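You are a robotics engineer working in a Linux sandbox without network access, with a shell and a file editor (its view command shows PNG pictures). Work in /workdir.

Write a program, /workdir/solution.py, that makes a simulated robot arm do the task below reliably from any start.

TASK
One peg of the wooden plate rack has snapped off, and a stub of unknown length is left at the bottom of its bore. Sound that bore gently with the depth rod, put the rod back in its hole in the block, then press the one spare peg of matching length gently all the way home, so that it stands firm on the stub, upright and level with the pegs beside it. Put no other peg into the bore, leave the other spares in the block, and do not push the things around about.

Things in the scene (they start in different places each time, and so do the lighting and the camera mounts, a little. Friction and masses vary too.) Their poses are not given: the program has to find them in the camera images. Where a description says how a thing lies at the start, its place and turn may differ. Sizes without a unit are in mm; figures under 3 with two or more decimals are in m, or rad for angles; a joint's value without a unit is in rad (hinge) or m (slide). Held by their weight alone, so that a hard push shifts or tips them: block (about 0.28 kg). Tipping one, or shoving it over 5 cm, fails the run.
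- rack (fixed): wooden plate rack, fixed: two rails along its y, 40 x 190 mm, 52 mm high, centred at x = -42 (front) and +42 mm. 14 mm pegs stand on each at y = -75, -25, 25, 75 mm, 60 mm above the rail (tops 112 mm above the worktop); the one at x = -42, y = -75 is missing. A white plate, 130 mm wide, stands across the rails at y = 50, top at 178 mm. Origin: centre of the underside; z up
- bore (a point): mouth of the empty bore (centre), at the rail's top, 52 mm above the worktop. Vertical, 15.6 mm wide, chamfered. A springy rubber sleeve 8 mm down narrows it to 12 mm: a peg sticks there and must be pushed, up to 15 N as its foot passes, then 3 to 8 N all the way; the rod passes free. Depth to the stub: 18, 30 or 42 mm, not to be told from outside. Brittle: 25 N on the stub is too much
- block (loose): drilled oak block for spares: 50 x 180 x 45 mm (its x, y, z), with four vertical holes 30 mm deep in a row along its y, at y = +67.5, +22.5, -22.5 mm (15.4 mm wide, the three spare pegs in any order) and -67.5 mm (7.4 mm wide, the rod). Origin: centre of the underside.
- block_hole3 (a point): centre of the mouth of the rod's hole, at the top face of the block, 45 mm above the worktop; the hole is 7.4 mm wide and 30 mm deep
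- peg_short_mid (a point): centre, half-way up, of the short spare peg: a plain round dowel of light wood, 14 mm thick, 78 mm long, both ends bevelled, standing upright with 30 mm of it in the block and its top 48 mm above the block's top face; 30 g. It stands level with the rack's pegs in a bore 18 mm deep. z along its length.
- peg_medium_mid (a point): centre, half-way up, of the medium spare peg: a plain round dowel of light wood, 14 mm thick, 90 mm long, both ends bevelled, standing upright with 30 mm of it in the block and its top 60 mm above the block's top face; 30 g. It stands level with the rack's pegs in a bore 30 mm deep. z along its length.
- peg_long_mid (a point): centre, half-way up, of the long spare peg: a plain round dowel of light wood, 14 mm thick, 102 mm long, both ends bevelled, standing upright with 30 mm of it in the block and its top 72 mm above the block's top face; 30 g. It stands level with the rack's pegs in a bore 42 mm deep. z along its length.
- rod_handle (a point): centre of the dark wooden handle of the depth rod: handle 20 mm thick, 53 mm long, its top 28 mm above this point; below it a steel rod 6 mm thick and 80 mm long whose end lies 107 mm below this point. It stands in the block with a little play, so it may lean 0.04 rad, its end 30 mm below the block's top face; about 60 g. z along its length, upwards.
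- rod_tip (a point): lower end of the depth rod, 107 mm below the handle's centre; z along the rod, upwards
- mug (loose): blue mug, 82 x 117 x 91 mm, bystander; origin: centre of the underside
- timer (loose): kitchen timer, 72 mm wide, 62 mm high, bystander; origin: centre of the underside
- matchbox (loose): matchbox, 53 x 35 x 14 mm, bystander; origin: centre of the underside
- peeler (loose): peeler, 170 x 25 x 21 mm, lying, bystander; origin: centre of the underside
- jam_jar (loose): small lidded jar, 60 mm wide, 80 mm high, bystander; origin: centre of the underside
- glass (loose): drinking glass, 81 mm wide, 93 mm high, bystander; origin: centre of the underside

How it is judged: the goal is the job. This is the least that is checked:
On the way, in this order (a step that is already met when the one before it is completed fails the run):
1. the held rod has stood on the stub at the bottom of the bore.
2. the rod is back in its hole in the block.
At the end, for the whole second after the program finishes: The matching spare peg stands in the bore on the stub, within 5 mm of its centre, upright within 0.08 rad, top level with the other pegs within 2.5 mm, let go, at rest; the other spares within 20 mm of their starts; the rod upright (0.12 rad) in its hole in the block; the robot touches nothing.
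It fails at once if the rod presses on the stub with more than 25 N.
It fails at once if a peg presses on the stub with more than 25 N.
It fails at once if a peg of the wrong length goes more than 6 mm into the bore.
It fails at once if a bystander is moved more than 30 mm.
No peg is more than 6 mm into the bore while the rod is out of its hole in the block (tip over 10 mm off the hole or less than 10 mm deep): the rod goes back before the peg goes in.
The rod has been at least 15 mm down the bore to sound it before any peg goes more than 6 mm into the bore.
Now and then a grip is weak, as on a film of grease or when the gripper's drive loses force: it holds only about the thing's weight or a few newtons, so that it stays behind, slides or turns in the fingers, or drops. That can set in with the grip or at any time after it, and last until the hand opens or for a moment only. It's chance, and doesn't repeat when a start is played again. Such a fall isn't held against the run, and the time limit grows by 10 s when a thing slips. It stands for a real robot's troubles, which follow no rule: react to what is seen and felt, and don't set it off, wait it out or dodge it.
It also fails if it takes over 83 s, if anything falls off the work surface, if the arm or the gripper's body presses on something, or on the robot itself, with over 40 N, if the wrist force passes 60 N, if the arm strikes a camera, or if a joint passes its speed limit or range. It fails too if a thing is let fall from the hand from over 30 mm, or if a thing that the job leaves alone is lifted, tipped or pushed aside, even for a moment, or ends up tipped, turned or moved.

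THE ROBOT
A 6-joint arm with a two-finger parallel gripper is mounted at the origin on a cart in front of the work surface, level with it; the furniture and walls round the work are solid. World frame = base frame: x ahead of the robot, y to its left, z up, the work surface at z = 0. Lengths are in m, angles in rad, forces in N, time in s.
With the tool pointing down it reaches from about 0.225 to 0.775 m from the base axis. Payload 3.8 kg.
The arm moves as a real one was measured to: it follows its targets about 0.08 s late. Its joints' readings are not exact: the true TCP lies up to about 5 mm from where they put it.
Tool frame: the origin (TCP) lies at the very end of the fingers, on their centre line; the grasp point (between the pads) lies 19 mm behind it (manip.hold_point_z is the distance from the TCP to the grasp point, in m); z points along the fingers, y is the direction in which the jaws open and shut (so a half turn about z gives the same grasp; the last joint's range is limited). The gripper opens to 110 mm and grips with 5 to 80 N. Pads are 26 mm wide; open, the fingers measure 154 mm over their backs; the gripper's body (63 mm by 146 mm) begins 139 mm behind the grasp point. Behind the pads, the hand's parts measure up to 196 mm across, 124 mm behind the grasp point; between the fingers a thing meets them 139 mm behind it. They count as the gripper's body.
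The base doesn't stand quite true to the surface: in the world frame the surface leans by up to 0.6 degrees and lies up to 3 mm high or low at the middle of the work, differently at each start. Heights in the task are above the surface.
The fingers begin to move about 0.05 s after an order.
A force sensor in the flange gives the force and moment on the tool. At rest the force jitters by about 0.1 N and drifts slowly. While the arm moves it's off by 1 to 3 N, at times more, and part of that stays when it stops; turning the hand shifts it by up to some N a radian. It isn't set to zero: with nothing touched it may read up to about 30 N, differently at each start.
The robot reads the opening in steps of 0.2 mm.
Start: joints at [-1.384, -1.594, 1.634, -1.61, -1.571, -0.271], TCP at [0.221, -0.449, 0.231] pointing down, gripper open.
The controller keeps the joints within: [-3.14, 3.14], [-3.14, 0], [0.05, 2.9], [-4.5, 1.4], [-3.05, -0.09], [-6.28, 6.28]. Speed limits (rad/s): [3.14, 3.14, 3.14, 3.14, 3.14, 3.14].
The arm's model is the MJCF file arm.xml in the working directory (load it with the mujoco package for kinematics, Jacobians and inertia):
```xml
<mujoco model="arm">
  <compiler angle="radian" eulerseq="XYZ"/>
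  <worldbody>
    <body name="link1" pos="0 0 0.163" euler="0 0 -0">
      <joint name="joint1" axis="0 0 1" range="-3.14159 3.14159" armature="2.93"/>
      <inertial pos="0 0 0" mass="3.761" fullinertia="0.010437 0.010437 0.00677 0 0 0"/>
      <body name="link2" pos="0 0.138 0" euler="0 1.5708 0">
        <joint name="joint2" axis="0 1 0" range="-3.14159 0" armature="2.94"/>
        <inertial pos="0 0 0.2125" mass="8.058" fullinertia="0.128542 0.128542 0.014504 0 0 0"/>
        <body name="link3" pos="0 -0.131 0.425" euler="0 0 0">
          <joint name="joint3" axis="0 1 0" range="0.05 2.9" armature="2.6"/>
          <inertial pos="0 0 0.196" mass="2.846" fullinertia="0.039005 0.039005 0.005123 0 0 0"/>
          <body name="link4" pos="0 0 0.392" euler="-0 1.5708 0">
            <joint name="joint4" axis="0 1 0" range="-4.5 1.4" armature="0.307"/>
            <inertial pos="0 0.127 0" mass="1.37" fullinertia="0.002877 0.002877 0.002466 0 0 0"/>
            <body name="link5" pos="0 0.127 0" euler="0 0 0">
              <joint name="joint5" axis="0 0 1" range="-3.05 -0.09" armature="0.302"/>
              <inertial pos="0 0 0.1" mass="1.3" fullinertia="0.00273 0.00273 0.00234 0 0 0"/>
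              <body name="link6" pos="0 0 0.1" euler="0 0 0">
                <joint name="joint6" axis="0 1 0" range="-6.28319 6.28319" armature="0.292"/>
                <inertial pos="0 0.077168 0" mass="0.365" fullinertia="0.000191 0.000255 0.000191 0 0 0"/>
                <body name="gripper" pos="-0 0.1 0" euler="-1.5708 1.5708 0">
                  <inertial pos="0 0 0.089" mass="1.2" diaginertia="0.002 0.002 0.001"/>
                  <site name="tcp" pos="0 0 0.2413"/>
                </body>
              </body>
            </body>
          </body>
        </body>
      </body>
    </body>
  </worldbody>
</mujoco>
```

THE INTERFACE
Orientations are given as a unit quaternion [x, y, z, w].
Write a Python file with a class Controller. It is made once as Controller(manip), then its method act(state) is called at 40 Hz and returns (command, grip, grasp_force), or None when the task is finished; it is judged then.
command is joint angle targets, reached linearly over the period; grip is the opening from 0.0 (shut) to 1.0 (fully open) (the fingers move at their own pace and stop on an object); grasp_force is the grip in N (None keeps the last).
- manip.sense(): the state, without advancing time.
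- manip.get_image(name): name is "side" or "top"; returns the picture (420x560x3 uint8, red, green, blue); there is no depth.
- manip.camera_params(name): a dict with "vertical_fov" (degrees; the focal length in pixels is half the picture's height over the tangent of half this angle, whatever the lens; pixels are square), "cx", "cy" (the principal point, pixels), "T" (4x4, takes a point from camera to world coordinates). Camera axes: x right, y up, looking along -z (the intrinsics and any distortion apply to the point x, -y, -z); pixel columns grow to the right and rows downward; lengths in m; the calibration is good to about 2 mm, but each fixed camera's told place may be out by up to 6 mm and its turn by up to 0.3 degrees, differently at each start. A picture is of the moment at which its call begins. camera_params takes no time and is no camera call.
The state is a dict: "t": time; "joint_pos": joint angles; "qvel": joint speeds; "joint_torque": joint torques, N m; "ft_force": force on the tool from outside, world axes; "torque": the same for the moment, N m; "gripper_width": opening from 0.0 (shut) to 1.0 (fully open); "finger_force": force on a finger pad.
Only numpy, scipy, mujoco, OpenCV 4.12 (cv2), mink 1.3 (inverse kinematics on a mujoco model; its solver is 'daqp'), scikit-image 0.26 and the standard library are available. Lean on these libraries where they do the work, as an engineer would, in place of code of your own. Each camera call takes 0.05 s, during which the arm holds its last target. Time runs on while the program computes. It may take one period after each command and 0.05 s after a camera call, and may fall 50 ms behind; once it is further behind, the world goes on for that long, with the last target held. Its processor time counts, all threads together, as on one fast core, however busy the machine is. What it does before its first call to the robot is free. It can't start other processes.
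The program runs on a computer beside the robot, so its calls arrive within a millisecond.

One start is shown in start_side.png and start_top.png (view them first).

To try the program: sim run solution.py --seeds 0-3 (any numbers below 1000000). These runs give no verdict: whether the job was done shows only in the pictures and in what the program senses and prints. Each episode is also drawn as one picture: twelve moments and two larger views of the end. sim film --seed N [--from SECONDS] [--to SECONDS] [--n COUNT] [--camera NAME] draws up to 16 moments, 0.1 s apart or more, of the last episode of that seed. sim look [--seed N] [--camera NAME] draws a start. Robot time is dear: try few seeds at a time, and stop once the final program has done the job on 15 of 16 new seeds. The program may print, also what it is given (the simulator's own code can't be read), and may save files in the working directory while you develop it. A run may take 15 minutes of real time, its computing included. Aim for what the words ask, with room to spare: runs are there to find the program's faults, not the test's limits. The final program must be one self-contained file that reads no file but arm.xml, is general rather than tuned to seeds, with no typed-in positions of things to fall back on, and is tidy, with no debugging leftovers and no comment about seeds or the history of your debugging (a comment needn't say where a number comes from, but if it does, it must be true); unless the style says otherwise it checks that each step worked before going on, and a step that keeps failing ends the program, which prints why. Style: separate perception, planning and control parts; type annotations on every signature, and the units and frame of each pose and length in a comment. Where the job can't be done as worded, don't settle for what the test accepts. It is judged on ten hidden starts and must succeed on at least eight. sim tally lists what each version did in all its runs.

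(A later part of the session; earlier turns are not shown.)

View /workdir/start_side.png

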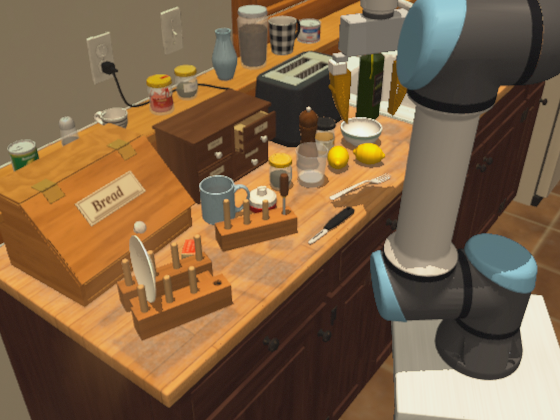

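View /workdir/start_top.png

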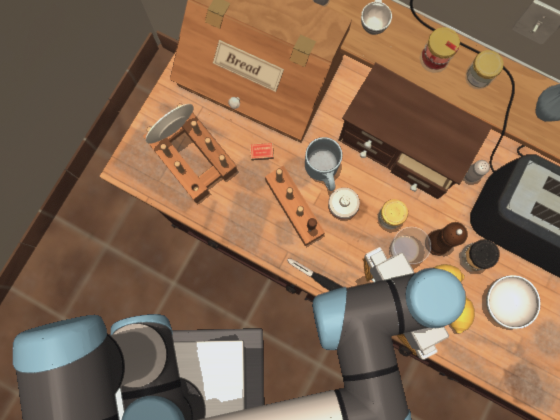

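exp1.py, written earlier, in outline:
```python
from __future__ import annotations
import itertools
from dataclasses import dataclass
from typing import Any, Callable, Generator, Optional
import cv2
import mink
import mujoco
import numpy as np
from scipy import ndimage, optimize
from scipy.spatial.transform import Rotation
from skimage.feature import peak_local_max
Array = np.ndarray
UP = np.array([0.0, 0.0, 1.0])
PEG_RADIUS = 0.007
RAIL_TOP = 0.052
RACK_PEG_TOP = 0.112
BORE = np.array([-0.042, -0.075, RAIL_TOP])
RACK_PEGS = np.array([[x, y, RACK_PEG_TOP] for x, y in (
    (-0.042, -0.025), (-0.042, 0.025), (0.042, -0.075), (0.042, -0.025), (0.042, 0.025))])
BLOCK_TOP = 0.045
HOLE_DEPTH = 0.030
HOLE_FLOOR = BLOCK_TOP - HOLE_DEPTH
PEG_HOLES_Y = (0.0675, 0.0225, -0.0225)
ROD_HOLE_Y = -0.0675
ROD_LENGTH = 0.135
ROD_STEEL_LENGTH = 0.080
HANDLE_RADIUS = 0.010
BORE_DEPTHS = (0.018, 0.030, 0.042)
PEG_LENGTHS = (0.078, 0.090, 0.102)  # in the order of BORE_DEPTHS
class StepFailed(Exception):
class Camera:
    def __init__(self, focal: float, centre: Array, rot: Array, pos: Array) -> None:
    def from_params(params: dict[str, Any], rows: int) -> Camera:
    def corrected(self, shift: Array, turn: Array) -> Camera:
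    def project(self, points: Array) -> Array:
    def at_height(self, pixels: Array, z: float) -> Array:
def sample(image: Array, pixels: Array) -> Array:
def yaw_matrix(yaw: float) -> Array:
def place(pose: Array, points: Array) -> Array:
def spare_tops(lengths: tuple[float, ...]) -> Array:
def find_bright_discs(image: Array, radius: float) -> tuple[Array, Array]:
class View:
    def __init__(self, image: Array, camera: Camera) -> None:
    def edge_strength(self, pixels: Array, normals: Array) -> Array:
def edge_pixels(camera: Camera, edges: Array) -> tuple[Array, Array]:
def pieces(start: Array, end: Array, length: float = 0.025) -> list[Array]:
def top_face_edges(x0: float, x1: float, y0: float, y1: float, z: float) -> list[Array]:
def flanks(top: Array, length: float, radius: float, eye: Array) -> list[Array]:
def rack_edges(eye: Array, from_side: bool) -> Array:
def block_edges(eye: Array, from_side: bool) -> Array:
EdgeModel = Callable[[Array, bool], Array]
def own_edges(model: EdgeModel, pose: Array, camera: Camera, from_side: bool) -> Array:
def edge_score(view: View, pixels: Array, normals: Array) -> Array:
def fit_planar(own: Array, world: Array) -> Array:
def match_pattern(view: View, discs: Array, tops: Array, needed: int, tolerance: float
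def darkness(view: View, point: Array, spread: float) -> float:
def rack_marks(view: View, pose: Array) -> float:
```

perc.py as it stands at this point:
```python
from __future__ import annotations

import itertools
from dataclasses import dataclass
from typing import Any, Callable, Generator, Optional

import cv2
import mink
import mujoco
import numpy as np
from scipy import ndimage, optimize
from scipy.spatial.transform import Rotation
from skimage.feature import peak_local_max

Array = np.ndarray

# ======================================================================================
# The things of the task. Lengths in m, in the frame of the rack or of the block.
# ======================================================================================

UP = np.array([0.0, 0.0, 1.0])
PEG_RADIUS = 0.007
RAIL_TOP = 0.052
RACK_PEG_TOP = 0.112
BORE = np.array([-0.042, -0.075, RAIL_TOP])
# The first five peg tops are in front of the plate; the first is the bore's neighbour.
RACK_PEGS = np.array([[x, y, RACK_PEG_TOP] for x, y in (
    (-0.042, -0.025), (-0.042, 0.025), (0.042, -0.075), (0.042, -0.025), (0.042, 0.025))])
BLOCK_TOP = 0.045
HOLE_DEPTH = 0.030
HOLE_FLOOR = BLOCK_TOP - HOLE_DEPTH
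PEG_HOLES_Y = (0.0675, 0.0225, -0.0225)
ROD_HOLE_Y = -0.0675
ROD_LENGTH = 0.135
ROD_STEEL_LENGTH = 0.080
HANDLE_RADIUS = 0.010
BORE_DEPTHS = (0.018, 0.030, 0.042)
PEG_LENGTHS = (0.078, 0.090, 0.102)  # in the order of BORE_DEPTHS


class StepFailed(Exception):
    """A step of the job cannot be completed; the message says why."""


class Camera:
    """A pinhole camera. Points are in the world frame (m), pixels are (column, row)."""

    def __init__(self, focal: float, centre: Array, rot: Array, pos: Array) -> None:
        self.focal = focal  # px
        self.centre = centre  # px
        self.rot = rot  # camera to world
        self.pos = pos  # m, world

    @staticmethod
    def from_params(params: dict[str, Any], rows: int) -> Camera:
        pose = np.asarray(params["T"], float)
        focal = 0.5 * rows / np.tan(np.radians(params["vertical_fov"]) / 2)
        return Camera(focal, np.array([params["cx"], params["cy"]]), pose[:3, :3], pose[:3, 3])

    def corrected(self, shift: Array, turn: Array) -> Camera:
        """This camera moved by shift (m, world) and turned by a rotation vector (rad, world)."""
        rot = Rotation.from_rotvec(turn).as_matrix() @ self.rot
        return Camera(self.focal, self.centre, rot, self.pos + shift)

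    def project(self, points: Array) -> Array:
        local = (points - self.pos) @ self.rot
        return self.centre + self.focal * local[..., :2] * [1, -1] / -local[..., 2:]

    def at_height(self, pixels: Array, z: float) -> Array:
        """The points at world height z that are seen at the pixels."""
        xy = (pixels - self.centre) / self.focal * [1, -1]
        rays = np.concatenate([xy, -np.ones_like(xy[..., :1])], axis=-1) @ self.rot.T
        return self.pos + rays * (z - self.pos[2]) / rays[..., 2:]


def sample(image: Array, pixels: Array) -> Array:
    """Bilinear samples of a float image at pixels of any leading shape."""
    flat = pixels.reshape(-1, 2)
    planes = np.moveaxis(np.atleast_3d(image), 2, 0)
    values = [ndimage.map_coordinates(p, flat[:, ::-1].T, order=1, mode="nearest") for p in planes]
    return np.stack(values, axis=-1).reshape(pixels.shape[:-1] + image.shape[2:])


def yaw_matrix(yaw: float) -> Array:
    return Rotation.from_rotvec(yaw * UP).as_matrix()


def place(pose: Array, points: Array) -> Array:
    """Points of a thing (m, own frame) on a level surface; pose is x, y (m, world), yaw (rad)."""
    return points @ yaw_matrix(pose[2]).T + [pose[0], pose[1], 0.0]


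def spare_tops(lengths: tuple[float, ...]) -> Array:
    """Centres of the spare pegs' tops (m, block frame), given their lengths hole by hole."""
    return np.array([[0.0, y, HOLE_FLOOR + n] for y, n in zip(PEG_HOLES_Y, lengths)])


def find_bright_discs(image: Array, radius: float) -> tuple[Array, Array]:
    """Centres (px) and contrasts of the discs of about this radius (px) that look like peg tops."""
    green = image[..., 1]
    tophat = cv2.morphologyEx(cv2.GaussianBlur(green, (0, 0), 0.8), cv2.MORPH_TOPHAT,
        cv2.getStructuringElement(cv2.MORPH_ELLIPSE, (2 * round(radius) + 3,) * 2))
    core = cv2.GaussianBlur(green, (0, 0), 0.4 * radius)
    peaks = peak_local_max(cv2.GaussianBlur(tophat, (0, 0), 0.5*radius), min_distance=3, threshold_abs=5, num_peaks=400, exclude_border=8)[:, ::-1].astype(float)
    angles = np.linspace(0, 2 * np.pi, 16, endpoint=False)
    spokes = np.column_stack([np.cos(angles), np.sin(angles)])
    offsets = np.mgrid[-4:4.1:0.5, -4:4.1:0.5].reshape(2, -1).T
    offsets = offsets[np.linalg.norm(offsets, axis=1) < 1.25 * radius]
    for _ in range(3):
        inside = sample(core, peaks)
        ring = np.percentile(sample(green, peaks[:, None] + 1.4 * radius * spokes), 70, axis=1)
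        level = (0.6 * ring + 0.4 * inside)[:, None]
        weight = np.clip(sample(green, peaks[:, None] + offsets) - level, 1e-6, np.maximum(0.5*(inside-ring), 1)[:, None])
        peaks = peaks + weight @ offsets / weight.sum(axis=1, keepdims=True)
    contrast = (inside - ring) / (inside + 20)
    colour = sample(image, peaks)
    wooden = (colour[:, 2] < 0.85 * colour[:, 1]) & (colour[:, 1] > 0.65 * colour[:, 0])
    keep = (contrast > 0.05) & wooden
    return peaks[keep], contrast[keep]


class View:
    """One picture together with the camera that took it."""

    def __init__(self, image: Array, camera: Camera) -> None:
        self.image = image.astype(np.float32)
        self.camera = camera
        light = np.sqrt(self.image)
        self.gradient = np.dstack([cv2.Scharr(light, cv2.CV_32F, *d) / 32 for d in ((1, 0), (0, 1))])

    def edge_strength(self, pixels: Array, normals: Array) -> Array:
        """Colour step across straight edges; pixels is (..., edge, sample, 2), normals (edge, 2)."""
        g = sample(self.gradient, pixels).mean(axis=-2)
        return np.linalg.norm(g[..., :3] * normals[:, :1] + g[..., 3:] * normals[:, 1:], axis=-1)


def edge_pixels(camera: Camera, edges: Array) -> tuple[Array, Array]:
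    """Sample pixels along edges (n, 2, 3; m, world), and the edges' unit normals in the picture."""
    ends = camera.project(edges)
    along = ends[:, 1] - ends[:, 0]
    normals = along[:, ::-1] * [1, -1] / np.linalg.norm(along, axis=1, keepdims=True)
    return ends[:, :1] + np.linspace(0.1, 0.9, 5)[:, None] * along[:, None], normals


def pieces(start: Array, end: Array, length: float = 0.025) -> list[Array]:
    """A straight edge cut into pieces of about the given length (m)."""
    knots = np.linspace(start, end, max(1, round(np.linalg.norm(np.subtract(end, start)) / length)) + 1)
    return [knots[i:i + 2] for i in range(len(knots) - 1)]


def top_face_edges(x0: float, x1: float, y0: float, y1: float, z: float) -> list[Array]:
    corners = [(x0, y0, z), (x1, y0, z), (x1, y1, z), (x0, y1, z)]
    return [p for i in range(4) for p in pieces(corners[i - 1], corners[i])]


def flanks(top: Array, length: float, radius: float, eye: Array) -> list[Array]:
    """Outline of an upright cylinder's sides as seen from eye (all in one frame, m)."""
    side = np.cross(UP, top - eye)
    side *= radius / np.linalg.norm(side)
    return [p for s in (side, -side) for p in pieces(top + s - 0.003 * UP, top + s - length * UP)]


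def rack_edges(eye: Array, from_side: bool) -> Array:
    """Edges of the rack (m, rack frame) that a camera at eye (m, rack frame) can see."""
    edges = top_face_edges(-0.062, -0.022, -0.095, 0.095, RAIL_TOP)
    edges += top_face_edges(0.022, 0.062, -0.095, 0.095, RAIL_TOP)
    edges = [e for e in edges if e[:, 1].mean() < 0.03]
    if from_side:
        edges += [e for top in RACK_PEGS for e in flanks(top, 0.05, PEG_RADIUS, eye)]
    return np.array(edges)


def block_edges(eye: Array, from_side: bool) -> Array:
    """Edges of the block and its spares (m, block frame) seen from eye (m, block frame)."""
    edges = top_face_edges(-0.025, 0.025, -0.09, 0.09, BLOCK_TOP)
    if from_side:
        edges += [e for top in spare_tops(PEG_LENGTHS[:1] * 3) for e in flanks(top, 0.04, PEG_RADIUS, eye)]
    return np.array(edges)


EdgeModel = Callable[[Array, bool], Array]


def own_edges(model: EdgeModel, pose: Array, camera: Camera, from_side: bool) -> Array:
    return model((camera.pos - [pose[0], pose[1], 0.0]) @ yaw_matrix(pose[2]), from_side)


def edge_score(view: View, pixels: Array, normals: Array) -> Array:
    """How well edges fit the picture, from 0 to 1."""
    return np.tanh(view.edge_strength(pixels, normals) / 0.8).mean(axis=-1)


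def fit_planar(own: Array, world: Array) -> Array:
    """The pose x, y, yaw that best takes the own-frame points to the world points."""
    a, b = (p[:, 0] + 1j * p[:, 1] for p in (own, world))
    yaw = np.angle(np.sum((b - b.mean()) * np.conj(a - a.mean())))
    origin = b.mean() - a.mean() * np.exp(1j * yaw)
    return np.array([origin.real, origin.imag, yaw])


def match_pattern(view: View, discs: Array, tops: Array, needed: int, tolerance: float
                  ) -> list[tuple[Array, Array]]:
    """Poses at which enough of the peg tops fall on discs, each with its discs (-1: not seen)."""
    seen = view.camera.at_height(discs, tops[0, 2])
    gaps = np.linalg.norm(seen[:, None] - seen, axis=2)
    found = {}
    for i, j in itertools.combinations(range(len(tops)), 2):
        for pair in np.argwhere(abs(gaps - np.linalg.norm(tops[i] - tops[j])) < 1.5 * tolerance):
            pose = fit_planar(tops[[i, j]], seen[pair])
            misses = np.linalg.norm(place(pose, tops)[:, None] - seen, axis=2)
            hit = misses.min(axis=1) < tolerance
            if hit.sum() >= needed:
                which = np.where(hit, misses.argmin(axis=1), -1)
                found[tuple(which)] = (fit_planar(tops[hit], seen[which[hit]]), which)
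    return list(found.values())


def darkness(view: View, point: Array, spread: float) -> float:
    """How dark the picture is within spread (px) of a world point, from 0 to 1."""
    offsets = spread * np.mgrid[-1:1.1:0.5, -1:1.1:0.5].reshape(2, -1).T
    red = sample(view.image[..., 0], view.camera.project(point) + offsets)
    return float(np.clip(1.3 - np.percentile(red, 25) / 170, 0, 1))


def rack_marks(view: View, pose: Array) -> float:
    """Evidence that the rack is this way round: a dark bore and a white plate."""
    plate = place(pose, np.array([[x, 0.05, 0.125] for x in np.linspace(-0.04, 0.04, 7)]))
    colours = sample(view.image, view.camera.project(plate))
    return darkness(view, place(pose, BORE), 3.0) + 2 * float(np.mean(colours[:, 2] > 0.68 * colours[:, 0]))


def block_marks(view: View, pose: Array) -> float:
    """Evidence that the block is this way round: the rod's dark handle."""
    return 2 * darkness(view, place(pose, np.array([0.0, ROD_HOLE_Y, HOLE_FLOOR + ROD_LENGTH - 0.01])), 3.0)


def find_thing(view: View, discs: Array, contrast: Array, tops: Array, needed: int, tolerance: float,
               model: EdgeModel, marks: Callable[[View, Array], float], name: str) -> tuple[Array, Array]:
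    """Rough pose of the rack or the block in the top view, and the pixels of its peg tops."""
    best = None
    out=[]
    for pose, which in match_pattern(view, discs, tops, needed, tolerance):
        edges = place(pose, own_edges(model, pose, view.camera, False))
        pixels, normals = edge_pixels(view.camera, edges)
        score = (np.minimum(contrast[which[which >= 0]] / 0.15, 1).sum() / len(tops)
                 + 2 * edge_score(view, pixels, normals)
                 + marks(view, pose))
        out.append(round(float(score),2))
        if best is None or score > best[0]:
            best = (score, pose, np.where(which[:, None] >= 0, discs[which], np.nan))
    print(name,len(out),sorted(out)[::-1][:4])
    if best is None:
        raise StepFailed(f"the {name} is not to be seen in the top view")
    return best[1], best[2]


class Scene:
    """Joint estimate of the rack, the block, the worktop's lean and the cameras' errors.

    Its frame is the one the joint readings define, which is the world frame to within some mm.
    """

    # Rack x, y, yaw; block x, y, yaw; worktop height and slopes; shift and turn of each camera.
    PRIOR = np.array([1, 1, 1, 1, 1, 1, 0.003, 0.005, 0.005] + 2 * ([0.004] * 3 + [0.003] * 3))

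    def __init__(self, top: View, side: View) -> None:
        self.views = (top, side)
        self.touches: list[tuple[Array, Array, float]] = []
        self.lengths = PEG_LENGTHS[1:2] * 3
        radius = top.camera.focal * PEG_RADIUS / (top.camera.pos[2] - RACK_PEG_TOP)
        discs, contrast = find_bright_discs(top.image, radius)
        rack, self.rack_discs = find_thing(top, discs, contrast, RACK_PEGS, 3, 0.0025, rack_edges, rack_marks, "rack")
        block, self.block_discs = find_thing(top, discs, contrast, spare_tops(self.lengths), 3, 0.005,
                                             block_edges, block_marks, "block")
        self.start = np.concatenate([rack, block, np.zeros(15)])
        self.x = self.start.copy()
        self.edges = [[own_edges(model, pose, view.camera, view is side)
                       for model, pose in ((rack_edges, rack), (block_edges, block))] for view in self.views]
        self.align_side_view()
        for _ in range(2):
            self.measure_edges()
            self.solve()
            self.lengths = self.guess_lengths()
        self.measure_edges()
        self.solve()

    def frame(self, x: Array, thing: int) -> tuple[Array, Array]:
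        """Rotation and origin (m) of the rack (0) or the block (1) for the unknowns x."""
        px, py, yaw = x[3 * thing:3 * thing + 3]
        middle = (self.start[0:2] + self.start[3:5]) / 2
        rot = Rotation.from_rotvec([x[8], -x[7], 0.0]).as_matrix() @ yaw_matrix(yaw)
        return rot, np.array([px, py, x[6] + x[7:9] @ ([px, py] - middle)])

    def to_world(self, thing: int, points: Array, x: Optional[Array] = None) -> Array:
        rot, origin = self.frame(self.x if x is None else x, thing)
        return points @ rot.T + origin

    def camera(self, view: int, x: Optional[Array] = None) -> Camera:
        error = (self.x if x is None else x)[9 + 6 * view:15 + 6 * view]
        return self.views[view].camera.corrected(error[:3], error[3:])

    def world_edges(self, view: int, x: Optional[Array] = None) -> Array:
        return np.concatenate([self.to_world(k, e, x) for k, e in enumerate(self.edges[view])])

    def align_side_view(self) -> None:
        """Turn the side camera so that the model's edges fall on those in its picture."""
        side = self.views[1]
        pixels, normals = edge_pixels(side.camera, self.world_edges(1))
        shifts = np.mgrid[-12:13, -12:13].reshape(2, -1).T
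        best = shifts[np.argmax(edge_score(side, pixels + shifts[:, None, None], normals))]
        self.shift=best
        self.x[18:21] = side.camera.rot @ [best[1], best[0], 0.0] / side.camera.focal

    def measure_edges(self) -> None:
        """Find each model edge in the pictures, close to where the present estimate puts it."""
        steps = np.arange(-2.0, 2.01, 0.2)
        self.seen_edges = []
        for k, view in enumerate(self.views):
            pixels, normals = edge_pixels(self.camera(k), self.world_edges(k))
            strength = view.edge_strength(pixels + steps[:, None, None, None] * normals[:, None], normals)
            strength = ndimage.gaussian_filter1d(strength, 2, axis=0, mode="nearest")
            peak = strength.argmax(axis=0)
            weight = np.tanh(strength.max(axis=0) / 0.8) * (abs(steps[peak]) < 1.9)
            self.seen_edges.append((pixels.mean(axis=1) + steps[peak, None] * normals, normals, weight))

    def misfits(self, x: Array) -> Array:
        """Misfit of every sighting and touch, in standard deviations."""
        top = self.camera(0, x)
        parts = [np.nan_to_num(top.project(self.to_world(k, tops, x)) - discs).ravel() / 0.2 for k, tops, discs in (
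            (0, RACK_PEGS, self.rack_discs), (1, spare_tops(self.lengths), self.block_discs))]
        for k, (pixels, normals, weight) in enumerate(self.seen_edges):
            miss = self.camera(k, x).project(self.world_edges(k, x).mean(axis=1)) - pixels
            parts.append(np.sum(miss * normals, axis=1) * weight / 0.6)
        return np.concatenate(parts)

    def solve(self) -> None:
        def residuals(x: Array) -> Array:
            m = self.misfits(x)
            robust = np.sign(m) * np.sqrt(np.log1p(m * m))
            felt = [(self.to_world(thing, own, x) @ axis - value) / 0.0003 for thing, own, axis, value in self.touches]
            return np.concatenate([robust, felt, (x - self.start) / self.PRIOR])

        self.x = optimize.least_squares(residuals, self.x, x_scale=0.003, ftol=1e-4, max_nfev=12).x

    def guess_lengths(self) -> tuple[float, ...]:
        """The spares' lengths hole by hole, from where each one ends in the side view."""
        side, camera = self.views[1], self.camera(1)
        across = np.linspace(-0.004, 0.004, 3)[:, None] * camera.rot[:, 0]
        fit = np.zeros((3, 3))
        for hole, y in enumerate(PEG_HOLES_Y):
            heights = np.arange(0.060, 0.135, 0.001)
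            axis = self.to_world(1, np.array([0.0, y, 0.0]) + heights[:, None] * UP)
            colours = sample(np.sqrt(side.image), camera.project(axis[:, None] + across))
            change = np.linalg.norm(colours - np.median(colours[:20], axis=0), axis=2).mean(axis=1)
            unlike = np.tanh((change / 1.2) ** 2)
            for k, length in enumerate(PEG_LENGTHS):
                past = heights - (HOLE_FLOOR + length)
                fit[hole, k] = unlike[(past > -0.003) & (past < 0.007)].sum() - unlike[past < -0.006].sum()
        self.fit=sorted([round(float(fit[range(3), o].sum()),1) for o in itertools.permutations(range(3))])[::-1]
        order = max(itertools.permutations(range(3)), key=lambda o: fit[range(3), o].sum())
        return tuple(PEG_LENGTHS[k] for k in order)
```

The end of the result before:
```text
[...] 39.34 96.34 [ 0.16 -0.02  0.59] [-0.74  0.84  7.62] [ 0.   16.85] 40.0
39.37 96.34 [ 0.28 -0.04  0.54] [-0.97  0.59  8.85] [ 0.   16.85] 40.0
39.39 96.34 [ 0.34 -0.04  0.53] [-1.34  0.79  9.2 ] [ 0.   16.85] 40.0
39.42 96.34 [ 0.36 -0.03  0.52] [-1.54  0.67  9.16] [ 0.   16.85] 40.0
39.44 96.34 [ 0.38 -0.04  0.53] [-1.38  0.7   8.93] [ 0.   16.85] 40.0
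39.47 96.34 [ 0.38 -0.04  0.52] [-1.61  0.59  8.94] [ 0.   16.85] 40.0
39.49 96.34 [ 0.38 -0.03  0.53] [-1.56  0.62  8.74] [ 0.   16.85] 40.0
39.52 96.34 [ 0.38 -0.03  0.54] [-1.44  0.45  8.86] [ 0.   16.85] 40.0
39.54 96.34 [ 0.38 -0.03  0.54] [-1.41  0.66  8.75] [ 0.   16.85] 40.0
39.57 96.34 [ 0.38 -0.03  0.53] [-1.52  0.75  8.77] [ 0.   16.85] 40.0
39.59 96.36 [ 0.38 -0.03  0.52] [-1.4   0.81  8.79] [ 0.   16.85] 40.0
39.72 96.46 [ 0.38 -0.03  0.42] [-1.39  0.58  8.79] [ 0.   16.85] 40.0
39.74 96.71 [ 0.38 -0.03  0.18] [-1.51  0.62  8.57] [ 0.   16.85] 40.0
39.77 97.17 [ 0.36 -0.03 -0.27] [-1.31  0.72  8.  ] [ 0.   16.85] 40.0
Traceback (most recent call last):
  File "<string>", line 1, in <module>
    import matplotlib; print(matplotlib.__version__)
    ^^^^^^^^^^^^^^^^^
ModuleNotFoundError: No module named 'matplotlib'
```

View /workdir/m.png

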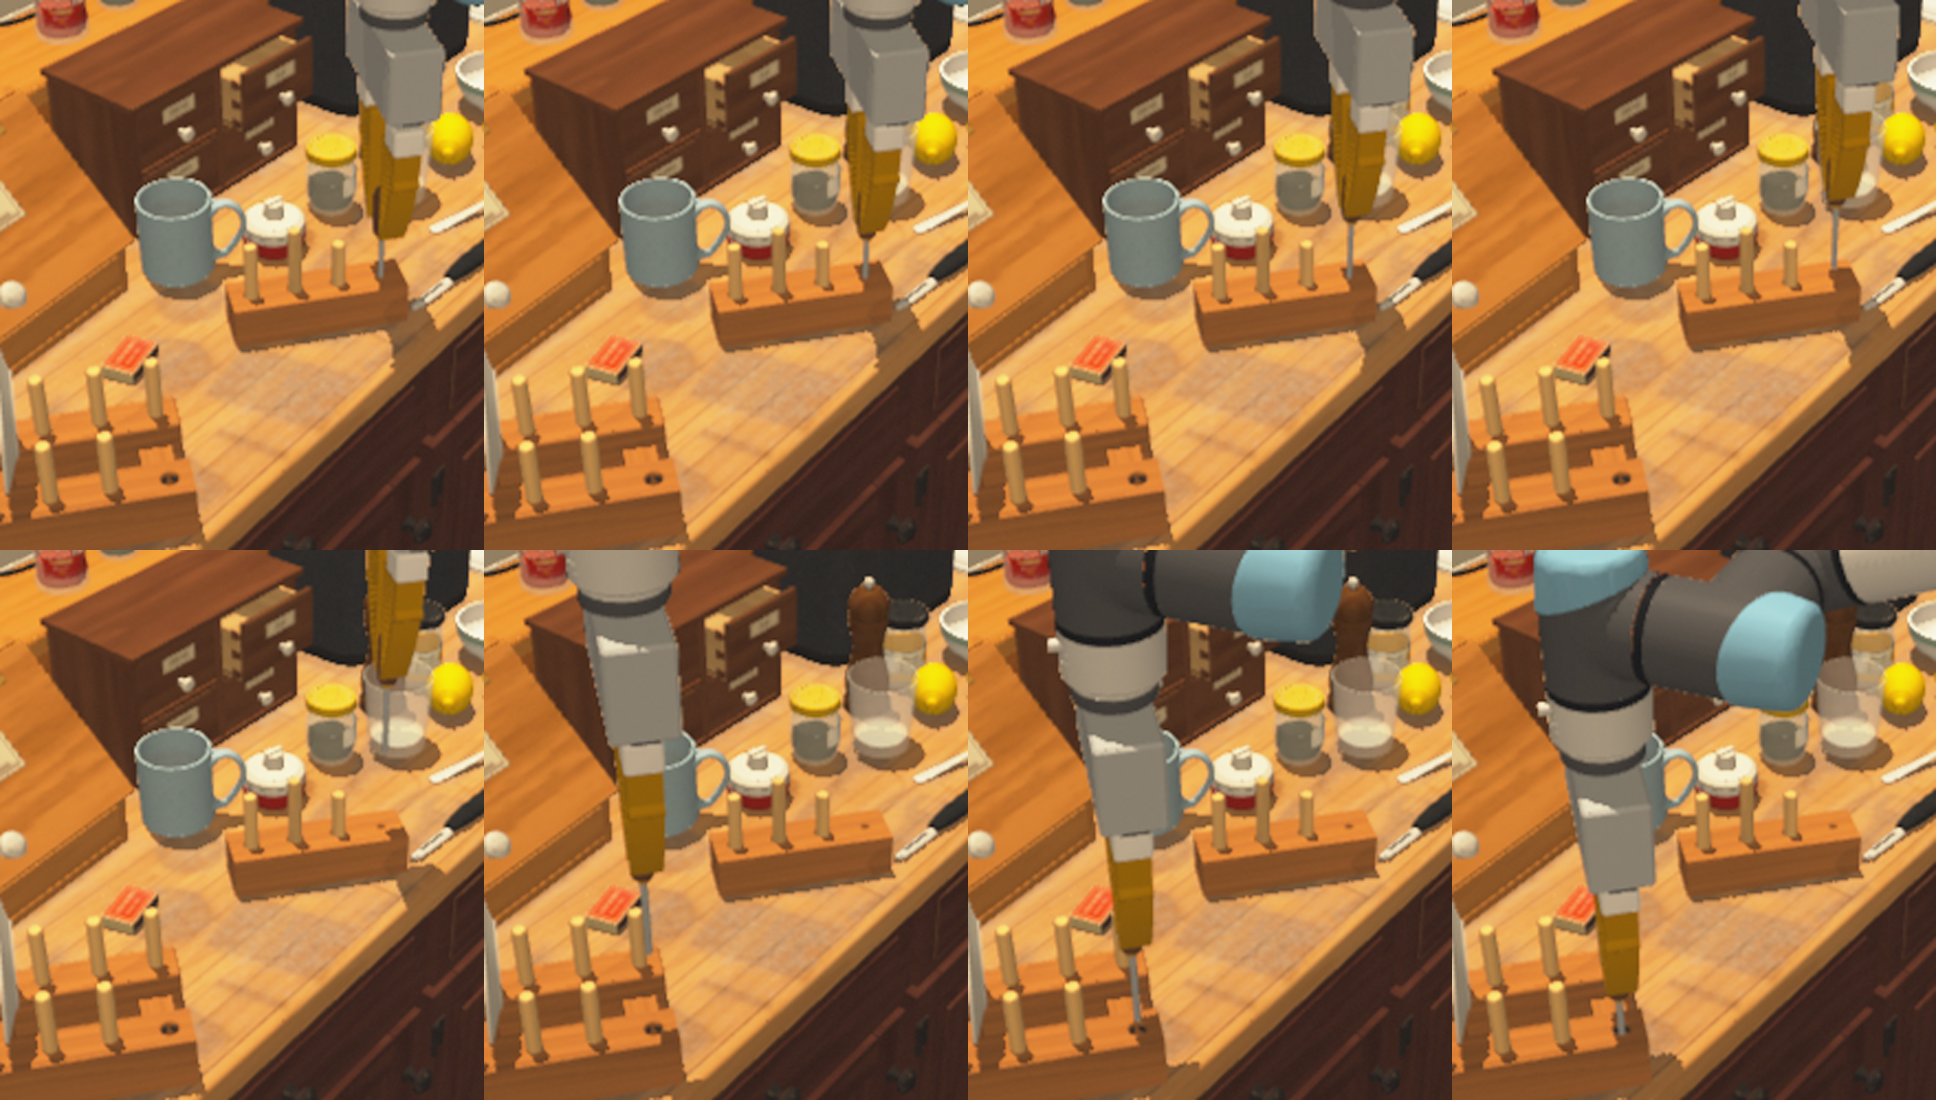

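```bash
cd /workdir; sim film --seed 0 --from 30.6 --to 32.2 --n 12; cat > t3.py <<'E'
from exp1 import *
np.set_printoptions(precision=3,suppress=True,linewidth=200)
k=Kin();q=np.array([-1.384, -1.594, 1.634, -1.61, -1.571, -0.271]);p,R=k.fk(q)
def mv(p1,R1,n,pr=False):
    global p,R,q
    rv=Rotation.from_matrix(R1@R.T).as_rotvec()
    for i in range(1,n+1):
        u=i/n;u=u**3*(10-15*u+6*u*u);q2=k.ik(p+u*(p1-p),Rotation.from_rotvec(u*rv).as_matrix()@R,q)
        if pr and i%4==0: print(q2,abs(q2-q).max()*40)
        q=q2
    p,R=p1,R1
mv(np.array([.46,-.03,.2]),down(.729),80)
mv(np.array([.365,-.26,.227]),down(3.438),60)
mv(np.array([.46,-.03,.227]),down(.729),60,True)
E
python t3.py
```

```text
picture: /workdir/pics/part_0_0.png
[-0.921 -1.723  1.76  -1.609 -1.571 -1.21 ] 0.194786043389783
[-0.913 -1.725  1.762 -1.608 -1.571 -1.157] 0.7695609869470488
[-0.893 -1.73   1.766 -1.607 -1.571 -1.033] 1.5468115115759407
[-0.86  -1.737  1.772 -1.606 -1.571 -0.826] 2.3741953943441407
[-0.813 -1.744  1.778 -1.605 -1.571 -0.541] 3.1274275945845487
[-0.754 -1.75   1.783 -1.604 -1.571 -0.19 ] 3.7079120580089664
[-0.685 -1.751  1.784 -1.604 -1.571  0.204] 4.043269621636646
[-0.613 -1.747  1.78  -1.604 -1.571  0.614] 4.091082589605848
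[-0.543 -1.738  1.773 -1.606 -1.571  1.009] 3.843538584383772
[-0.481 -1.725  1.762 -1.608 -1.571  1.364] 3.329373857422109
[-0.43  -1.712  1.752 -1.61  -1.571  1.653] 2.6117553152949657
[-0.393 -1.701  1.742 -1.612 -1.571  1.863] 1.7843762533395857
[-0.371 -1.694  1.736 -1.613 -1.571  1.99 ] 0.9690334214154728
[-0.362 -1.691  1.733 -1.613 -1.571  2.044] 0.31597064800555685
[-0.36  -1.69   1.733 -1.613 -1.571  2.053] 0.005910431083009371
```

View /workdir/pics/part_0_0.png

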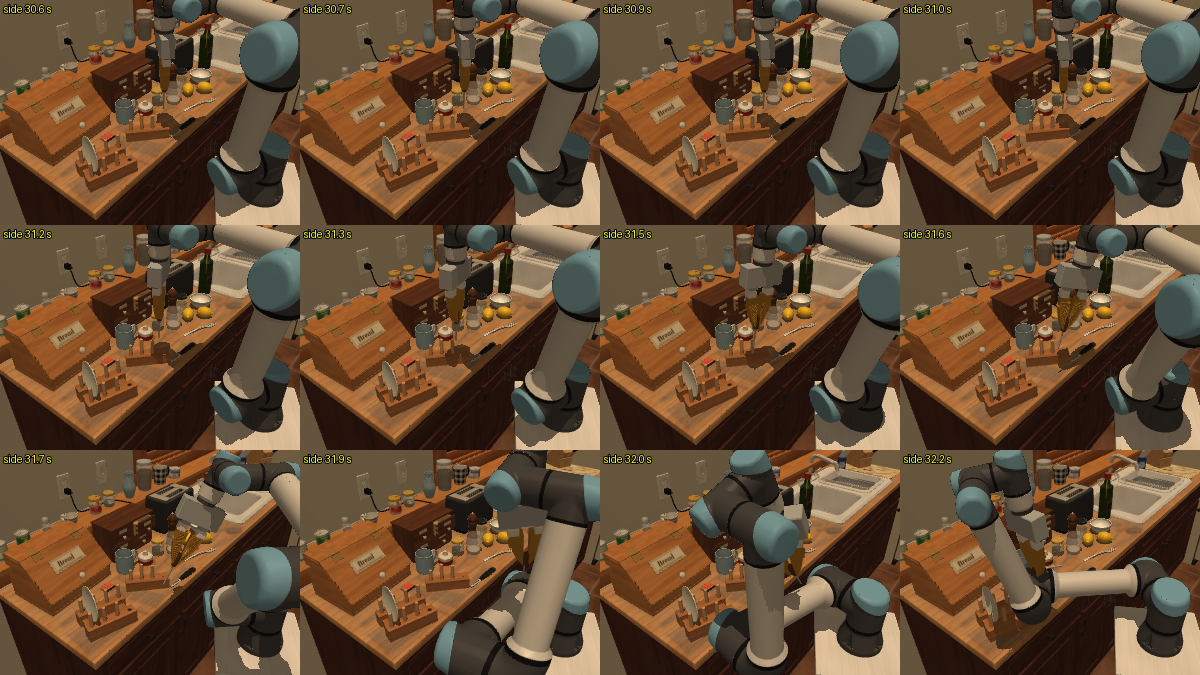

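```bash
cd /workdir; cat > solution.py <<'E'
"""Sound the plate rack's empty bore with the depth rod, then press the matching spare peg home.

Perception fits models of the rack and the block to both pictures, and ties that fit to the arm by
feeling one of the rack's pegs. Planning turns the fit into tool poses. Control follows them with
guarded, yielding moves, and checks each step by touch or by sight.

Units are m, rad, N and s. "World" is the base frame as the joint readings define it. The tool frame
has its origin at the TCP, z along the fingers, y along the jaws' travel and x across the pads.
"""
from __future__ import annotations

import itertools
from collections import deque
from dataclasses import dataclass
from typing import Any, Callable, Generator, Optional, TypeVar

import cv2
import mink
import mujoco
import numpy as np
from scipy import ndimage, optimize
from scipy.spatial.transform import Rotation
from skimage.feature import peak_local_max

Array = np.ndarray
T = TypeVar("T")
Steps = Generator[None, None, T]  # an action that yields once per control period

# ==================================================================================================
# The things of the task
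# ==================================================================================================

UP = np.array([0.0, 0.0, 1.0])
RACK, BLOCK = 0, 1
TOP, SIDE = 0, 1

# m, rack frame
RAIL_TOP = 0.052
RACK_PEG_TOP = 0.112
BORE = np.array([-0.042, -0.075, RAIL_TOP])
RAIL_SPOT = BORE + [0.0, 0.020, 0.0]  # bare rail between the bore and its neighbour
RACK_PEGS = np.array([[x, y, RACK_PEG_TOP] for x, y in (  # tops of the pegs before the plate
    (-0.042, -0.025), (-0.042, 0.025), (0.042, -0.075), (0.042, -0.025), (0.042, 0.025))])
NEIGHBOUR = RACK_PEGS[0]

# m, block frame
BLOCK_TOP = 0.045
HOLE_DEPTH = 0.030
HOLE_FLOOR = BLOCK_TOP - HOLE_DEPTH
PEG_HOLES_Y = (0.0675, 0.0225, -0.0225)
ROD_HOLE = np.array([0.0, -0.0675, BLOCK_TOP])
HANDLE = ROD_HOLE + [0.0, 0.0, 0.107 - HOLE_DEPTH]  # centre of the standing rod's handle

# m
PEG_RADIUS = 0.007
HANDLE_RADIUS = 0.010
STEEL_RADIUS = 0.003
ROD_LENGTH = 0.135
SLEEVE_DEPTH = 0.008
BORE_DEPTHS = (0.018, 0.030, 0.042)
PEG_LENGTHS = (0.078, 0.090, 0.102)  # in the order of BORE_DEPTHS


class StepFailed(Exception):
    """A step of the job cannot be completed; the message says why."""


class Dropped(Exception):
    """The fingers have lost what they held."""


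def yaw_matrix(yaw: float) -> Array:
    """Rotation by yaw (rad) about the vertical."""
    return Rotation.from_rotvec(yaw * UP).as_matrix()


def spare_tops(lengths: tuple[float, ...]) -> Array:
    """Centres of the spare pegs' tops (m, block frame), given their lengths (m) hole by hole."""
    return np.array([[0.0, y, HOLE_FLOOR + n] for y, n in zip(PEG_HOLES_Y, lengths)])


# ==================================================================================================
# Perception
# ==================================================================================================

@dataclass
class Camera:
    """A pinhole camera. Points are in m in the world frame, pixels are (column, row)."""

    focal: float  # px
    centre: Array  # px
    rot: Array  # camera to world
    pos: Array  # m, world

    @staticmethod
    def from_params(params: dict[str, Any], rows: int) -> Camera:
        pose = np.asarray(params["T"], float)
        focal = 0.5 * rows / np.tan(np.radians(params["vertical_fov"]) / 2)
        return Camera(focal, np.array([params["cx"], params["cy"]]), pose[:3, :3], pose[:3, 3])

    def corrected(self, shift: Array, turn: Array) -> Camera:
        """This camera moved by shift (m, world) and turned by a rotation vector (rad, world)."""
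        rot = Rotation.from_rotvec(turn).as_matrix() @ self.rot
        return Camera(self.focal, self.centre, rot, self.pos + shift)

    def project(self, points: Array) -> Array:
        local = (points - self.pos) @ self.rot
        return self.centre + self.focal * local[..., :2] * [1, -1] / -local[..., 2:]

    def at_height(self, pixels: Array, z: float) -> Array:
        """The points at height z (m, world) that are seen at the pixels."""
        xy = (pixels - self.centre) / self.focal * [1, -1]
        rays = np.concatenate([xy, -np.ones_like(xy[..., :1])], axis=-1) @ self.rot.T
        return self.pos + rays * (z - self.pos[2]) / rays[..., 2:]


def sample(image: Array, pixels: Array) -> Array:
    """Bilinear samples of a float image at pixels of any leading shape."""
    where = pixels.reshape(-1, 2)[:, ::-1].T
    planes = np.moveaxis(np.atleast_3d(image), 2, 0)
    values = [ndimage.map_coordinates(p, where, order=1, mode="nearest") for p in planes]
    return np.stack(values, axis=-1).reshape(pixels.shape[:-1] + image.shape[2:])


class View:
    """One picture together with the camera that took it."""

    def __init__(self, image: Array, camera: Camera) -> None:
        self.image = image.astype(np.float32)
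        self.camera = camera
        light = np.sqrt(self.image)
        self.gradient = np.dstack([cv2.Scharr(light, -1, *d) / 32 for d in ((1, 0), (0, 1))])

    def edge_strength(self, pixels: Array, normals: Array) -> Array:
        """Colour step across edges; pixels is (..., edge, sample, 2) and normals is (edge, 2)."""
        g = sample(self.gradient, pixels).mean(axis=-2)
        return np.linalg.norm(g[..., :3] * normals[:, :1] + g[..., 3:] * normals[:, 1:], axis=-1)

    def edge_score(self, pixels: Array, normals: Array) -> Array:
        """How well the edges fit the picture, from 0 to 1."""
        return np.tanh(self.edge_strength(pixels, normals) / 0.8).mean(axis=-1)


def find_bright_discs(image: Array, radius: float) -> tuple[Array, Array]:
    """Centres (px) and contrasts of the discs of about this radius (px) that look like peg tops."""
    green = image[..., 1]
    kernel = cv2.getStructuringElement(cv2.MORPH_ELLIPSE, (2 * round(radius) + 3,) * 2)
    spots = cv2.morphologyEx(cv2.GaussianBlur(green, (0, 0), 0.8), cv2.MORPH_TOPHAT, kernel)
    peaks = peak_local_max(cv2.GaussianBlur(spots, (0, 0), 0.5 * radius), min_distance=3,
                           threshold_abs=5, num_peaks=400, exclude_border=8)[:, ::-1].astype(float)
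    core = cv2.GaussianBlur(green, (0, 0), 0.4 * radius)
    angles = np.linspace(0, 2 * np.pi, 16, endpoint=False)
    rim = 1.4 * radius * np.column_stack([np.cos(angles), np.sin(angles)])
    patch = np.mgrid[-4:4.1:0.5, -4:4.1:0.5].reshape(2, -1).T
    patch = patch[np.linalg.norm(patch, axis=1) < 1.25 * radius]
    for _ in range(3):
        inside = sample(core, peaks)[:, None]
        outside = np.percentile(sample(green, peaks[:, None] + rim), 70, axis=1, keepdims=True)
        above = sample(green, peaks[:, None] + patch) - (0.6 * outside + 0.4 * inside)
        weight = np.clip(above, 1e-6, np.maximum(0.5 * (inside - outside), 1))
        peaks = peaks + weight @ patch / weight.sum(axis=1, keepdims=True)
    contrast = ((inside - outside) / (inside + 20)).ravel()
    r, g, b = sample(image, peaks).T
    keep = (contrast > 0.05) & (b < 0.85 * g) & (g > 0.65 * r)
    return peaks[keep], contrast[keep]


def place(pose: Array, points: Array) -> Array:
    """World points (m) of a thing's own points (m) on a level surface; pose is x, y (m), yaw."""
    return points @ yaw_matrix(pose[2]).T + [pose[0], pose[1], 0.0]


def fit_planar(own: Array, world: Array) -> Array:
    """The pose x, y (m, world), yaw (rad) that best takes the own points to the world points."""
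    a, b = (p[:, 0] + 1j * p[:, 1] for p in (own, world))
    yaw = np.angle(np.sum((b - b.mean()) * np.conj(a - a.mean())))
    origin = b.mean() - a.mean() * np.exp(1j * yaw)
    return np.array([origin.real, origin.imag, yaw])


def pieces(start: Array, end: Array) -> list[Array]:
    """A straight edge (m, any frame) cut into pieces about 25 mm long."""
    knots = np.linspace(start, end, max(1, round(np.linalg.norm(end - start) / 0.025)) + 1)
    return [knots[i:i + 2] for i in range(len(knots) - 1)]


def face_edges(x0: float, x1: float, y0: float, y1: float, z: float) -> list[Array]:
    """Outline of a level rectangle (m, any frame)."""
    corners = np.array([(x0, y0, z), (x1, y0, z), (x1, y1, z), (x0, y1, z)])
    return [p for i in range(4) for p in pieces(corners[i - 1], corners[i])]


def peg_flanks(tops: Array, length: float, eye: Array) -> list[Array]:
    """Outline of upright pegs from their tops down by length, seen from eye (m, one frame)."""
    sides = np.cross(UP, tops - eye)
    sides *= PEG_RADIUS / np.linalg.norm(sides, axis=1, keepdims=True)
    rims = np.vstack([tops + sides, tops - sides])
    return [p for rim in rims for p in pieces(rim - 0.003 * UP, rim - length * UP)]


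def model_edges(thing: int, pose: Array, eye: Optional[Array] = None) -> Array:
    """Edges (n, 2, 3; m, own frame) of a thing, with its pegs' flanks if eye (m, world) is set."""
    if thing == RACK:
        edges = [e for x in (-0.042, 0.042)
                 for e in face_edges(x - 0.02, x + 0.02, -0.095, 0.095, RAIL_TOP)
                 if e[:, 1].mean() < 0.03]
        tops, length = RACK_PEGS, 0.05
    else:
        edges = face_edges(-0.025, 0.025, -0.09, 0.09, BLOCK_TOP)
        tops, length = spare_tops(PEG_LENGTHS[:1] * 3), 0.04
    if eye is not None:
        edges += peg_flanks(tops, length, (eye - [pose[0], pose[1], 0.0]) @ yaw_matrix(pose[2]))
    return np.array(edges)


def edge_pixels(camera: Camera, edges: Array) -> tuple[Array, Array]:
    """Sample pixels along edges (n, 2, 3; m, world), and the edges' unit normals in the picture."""
    ends = camera.project(edges)
    along = ends[:, 1] - ends[:, 0]
    normals = along[:, ::-1] * [1, -1] / np.linalg.norm(along, axis=1, keepdims=True)
    return ends[:, :1] + np.linspace(0.1, 0.9, 5)[:, None] * along[:, None], normals


def darkness(image: Array, pixel: Array) -> float:
    """How dark the picture is within 3 px of a pixel, from 0 to 1."""
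    patch = np.mgrid[-3:3.1:1.5, -3:3.1:1.5].reshape(2, -1).T
    return float(np.clip(1.3 - np.percentile(sample(image[..., 0], pixel + patch), 25) / 170, 0, 1))


def landmark_score(view: View, thing: int, pose: Array) -> float:
    """Evidence for a pose beyond the pegs: the dark bore and white plate, or the dark handle."""
    if thing == BLOCK:
        return 2 * darkness(view.image, view.camera.project(place(pose, HANDLE + 0.018 * UP)))
    plate = place(pose, np.array([[x, 0.05, 0.125] for x in np.linspace(-0.04, 0.04, 7)]))
    red, _, blue = sample(view.image, view.camera.project(plate)).T
    bore = darkness(view.image, view.camera.project(place(pose, BORE)))
    return bore + 2 * float(np.mean(blue > 0.68 * red))


def match_pattern(seen: Array, tops: Array, tolerance: float) -> list[tuple[Array, Array]]:
    """Poses at which three or more peg tops (m, own frame) fall on seen points (m, world).

    Each pose comes with the index of each top's point, or -1 for a top that is not seen.
    """
    gaps = np.linalg.norm(seen[:, None] - seen, axis=2)
    found = {}
    for i, j in itertools.combinations(range(len(tops)), 2):
        for pair in np.argwhere(abs(gaps - np.linalg.norm(tops[i] - tops[j])) < 1.5 * tolerance):
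            guess = place(fit_planar(tops[[i, j]], seen[pair]), tops)
            misses = np.linalg.norm(guess[:, None] - seen, axis=2)
            hit = misses.min(axis=1) < tolerance
            if hit.sum() >= 3:
                which = np.where(hit, misses.argmin(axis=1), -1)
                found[tuple(which)] = (fit_planar(tops[hit], seen[which[hit]]), which)
    return list(found.values())


def find_thing(view: View, discs: Array, contrast: Array, thing: int) -> tuple[Array, Array]:
    """Rough pose x, y (m, world), yaw of a thing in the top view, and its peg tops' pixels."""
    name, tops, tolerance = (("rack", RACK_PEGS, 0.0025),
                             ("block", spare_tops(PEG_LENGTHS[1:2] * 3), 0.005))[thing]

    def score(match: tuple[Array, Array]) -> float:
        pose, which = match
        pegs = np.minimum(contrast[which[which >= 0]] / 0.15, 1).sum() / len(tops)
        edges = view.edge_score(*edge_pixels(view.camera, place(pose, model_edges(thing, pose))))
        return pegs + 2 * float(edges) + landmark_score(view, thing, pose)

    matches = match_pattern(view.camera.at_height(discs, tops[0, 2]), tops, tolerance)
    if not matches:
        raise StepFailed(f"the {name} is not to be seen in the top view")
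    pose, which = max(matches, key=score)
    return pose, np.where(which[:, None] >= 0, discs[which], np.nan)


class Scene:
    """Joint estimate of the rack, the block, the worktop's lean and the cameras' errors."""

    # Spread of the unknowns (m, rad; world): x, y, yaw of the rack and of the block; the worktop's
    # height and two slopes; shift and turn of the top camera and of the side camera.
    SPREAD = np.array(6 * [1.0] + [0.003, 0.005, 0.005] + 2 * (3 * [0.004] + 3 * [0.003]))

    def __init__(self, top: View, side: View) -> None:
        self.views = (top, side)
        self.touches: list[tuple[int, Array, Array, float, float]] = []
        self.lengths = PEG_LENGTHS[1:2] * 3  # m, of the spares hole by hole
        radius = top.camera.focal * PEG_RADIUS / (top.camera.pos[2] - RACK_PEG_TOP)
        discs, contrast = find_bright_discs(top.image, radius)
        poses, self.discs = zip(*(find_thing(top, discs, contrast, t) for t in (RACK, BLOCK)))
        self.start = np.concatenate([*poses, np.zeros(15)])
        self.x = self.start.copy()
        self.edges = [[model_edges(t, poses[t], eye) for t in (RACK, BLOCK)]
                      for eye in (None, side.camera.pos)]
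        self._align_side_view()
        for _ in range(3):
            self.seen_edges = [self._find_edges(v) for v in (TOP, SIDE)]
            self._solve()
            self.lengths = self._guess_lengths()

    def yaw(self, thing: int) -> float:
        """Turn of a thing about the vertical (rad, world)."""
        return float(self.x[3 * thing + 2])

    def to_world(self, thing: int, points: Array, x: Optional[Array] = None) -> Array:
        """World points (m) of points (m) in the frame of a thing."""
        x = self.x if x is None else x
        xy, yaw = x[3 * thing:3 * thing + 2], x[3 * thing + 2]
        middle = (self.start[0:2] + self.start[3:5]) / 2
        rot = Rotation.from_rotvec([x[8], -x[7], 0.0]).as_matrix() @ yaw_matrix(yaw)
        return points @ rot.T + [*xy, x[6] + x[7:9] @ (xy - middle)]

    def camera(self, view: int, x: Optional[Array] = None) -> Camera:
        """A camera with its estimated errors taken out."""
        error = (self.x if x is None else x)[9 + 6 * view:15 + 6 * view]
        return self.views[view].camera.corrected(error[:3], error[3:])

    def add_touch(self, thing: int, point: Array, axis: Array, value: float,
                  spread: float = 0.0002) -> None:
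        """Take in that a point (m, own frame) was felt at value +- spread (m) on a world axis."""
        self.touches.append((thing, point, axis, value, spread))
        self._solve()

    def _world_edges(self, view: int, x: Optional[Array] = None) -> Array:
        return np.concatenate([self.to_world(t, e, x) for t, e in enumerate(self.edges[view])])

    def _align_side_view(self) -> None:
        """Turn the side camera so that the model's edges fall on those in its picture."""
        side = self.views[SIDE]
        pixels, normals = edge_pixels(side.camera, self._world_edges(SIDE))
        shifts = np.mgrid[-15:16, -15:16].reshape(2, -1).T
        best = shifts[np.argmax(side.edge_score(pixels + shifts[:, None, None], normals))]
        self.x[18:21] = side.camera.rot @ [best[1], best[0], 0.0] / side.camera.focal

    def _find_edges(self, view: int) -> tuple[Array, Array, Array]:
        """Pixel, normal and weight of each model edge, sought near its expected place."""
        steps = np.arange(-2.0, 2.01, 0.2)
        pixels, normals = edge_pixels(self.camera(view), self._world_edges(view))
        tries = pixels + steps[:, None, None, None] * normals[:, None]
        strength = ndimage.gaussian_filter1d(
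            self.views[view].edge_strength(tries, normals), 2, axis=0, mode="nearest")
        shift = steps[strength.argmax(axis=0)]
        weight = np.tanh(strength.max(axis=0) / 0.8) * (abs(shift) < 1.9)
        return pixels.mean(axis=1) + shift[:, None] * normals, normals, weight

    def _residuals(self, x: Array) -> Array:
        """Misfits in standard deviations; those of the pictures are softened against outliers."""
        cameras = [self.camera(v, x) for v in (TOP, SIDE)]
        parts = []
        for thing, tops in enumerate((RACK_PEGS, spare_tops(self.lengths))):
            miss = cameras[TOP].project(self.to_world(thing, tops, x)) - self.discs[thing]
            parts.append(np.nan_to_num(miss).ravel() / 0.2)
        for view, (pixels, normals, weight) in enumerate(self.seen_edges):
            miss = cameras[view].project(self._world_edges(view, x).mean(axis=1)) - pixels
            parts.append(np.sum(miss * normals, axis=1) * weight / 0.6)
        seen = np.concatenate(parts)
        felt = [(self.to_world(thing, point, x) @ axis - value) / spread
                for thing, point, axis, value, spread in self.touches]
        return np.concatenate([np.sign(seen) * np.sqrt(np.log1p(seen ** 2)), felt,
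                               (x - self.start) / self.SPREAD])

    def _solve(self) -> None:
        self.x = optimize.least_squares(self._residuals, self.x, x_scale=0.003, ftol=1e-4,
                                        max_nfev=12).x

    def _guess_lengths(self) -> tuple[float, ...]:
        """The spares' lengths (m) hole by hole, from where each one ends in the side view."""
        light, camera = np.sqrt(self.views[SIDE].image), self.camera(SIDE)
        across = np.linspace(-0.004, 0.004, 3)[:, None] * camera.rot[:, 0]
        heights = np.arange(0.060, 0.135, 0.001)  # m, block frame
        fit = np.zeros((3, 3))
        for hole, y in enumerate(PEG_HOLES_Y):
            axis = self.to_world(BLOCK, [0.0, y, 0.0] + heights[:, None] * UP)
            colours = sample(light, camera.project(axis[:, None] + across))
            change = np.linalg.norm(colours - np.median(colours[:20], axis=0), axis=2).mean(axis=1)
            unlike = np.tanh((change / 1.2) ** 2)
            for k, length in enumerate(PEG_LENGTHS):
                past = heights - (HOLE_FLOOR + length)
                fit[hole, k] = unlike[abs(past - 0.002) < 0.005].sum() - unlike[past < -0.006].sum()
        order = max(itertools.permutations(range(3)), key=lambda o: fit[range(3), o].sum())
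        return tuple(PEG_LENGTHS[k] for k in order)


def see_rod_tip(image: Array, camera: Camera, tcp: Array, rot: Array) -> Optional[Array]:
    """Tip of the hanging rod (m, tool frame) in a side picture, or None if it does not stand out.

    tcp (m, world) and rot (tool to world) are the tool's pose. The jaws keep the rod in the tool's
    x-z plane, where its steel shows as a grey line against warm wood.
    """
    grey = (image[..., 2] + 5.0) / (image[..., 0] + 5.0)
    reach = np.arange(0.030, 0.145, 0.001)
    offset, lean = np.mgrid[-0.006:0.0061:0.0005, -0.2:0.201:0.02].reshape(2, -1, 1)
    x = offset + lean * reach
    pixels = camera.project(tcp + x[..., None] * rot[:, 0] + reach[:, None] * rot[:, 2])
    middle, left, right = (sample(grey, pixels + [d, 0.0]) for d in (0.0, -3.0, 3.0))
    ridge = np.clip((middle - np.maximum(left, right)) / 0.3, 0, 1)
    gain = np.cumsum(ridge - 0.3, axis=1)
    gain -= np.minimum.accumulate(np.minimum(gain, 0), axis=1)
    line, end = np.unravel_index(np.argmax(gain), gain.shape)
    if gain[line, end] < 5:
        return None
    last = pixels[line, max(0, end - 18):end - 2]
    steps = np.arange(-3.0, 3.01, 0.25)
    profile = sample(grey, last[:, None] + steps[:, None] * [1.0, 0.0]).mean(axis=0)
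    weight = np.clip(profile - (profile.max() + max(profile[0], profile[-1])) / 2, 1e-9, None)
    tip = tcp + x[line, end] * rot[:, 0] + reach[end] * rot[:, 2]
    pixels_per_m = (camera.project(tip + 0.001 * rot[:, 0]) - camera.project(tip))[0] / 0.001
    shift = weight @ steps / weight.sum() / pixels_per_m
    return np.array([x[line, end] + shift, 0.0, reach[end] - 0.5 * STEEL_RADIUS])
E
cat > t4.py <<'E'
from solution import *
import pickle,glob,time
np.set_printoptions(precision=2,suppress=True,linewidth=200)
log,imgs,x=pickle.load(open(glob.glob('data/e1*')[0],'rb'))
d=pickle.load(open('data/s0.pkl','rb'))
sc=Scene(*[View(d[n],Camera.from_params(d[n+'_p'],420)) for n in('top','side')]);sc.x=x
down=lambda y:yaw_matrix(y)@np.diag([1.,-1,-1])
tip=sc.to_world(1,ROD_HOLE-.03*UP);b=sc.to_world(0,BORE)
for n,p,y in (('l40',tip+.132*UP,x[5]),('l120',tip+.21*UP,x[5]),('over',b+.175*UP,x[2]),('mouth',b+.1*UP,x[2])):
    t=time.time();r=see_rod_tip(imgs[n][1].astype(np.float32),sc.camera(1),p,down(y+1.5*np.pi));print(n,None if r is None else r*1000,time.time()-t)
E
python t4.py
```

```text
l40 [ 1.08  0.   94.5 ] 0.015621185302734375
l120 None 0.014159202575683594
over [ 1.05  0.   89.5 ] 0.014178752899169922
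mouth [ 0.66  0.   92.5 ] 0.014071464538574219
```

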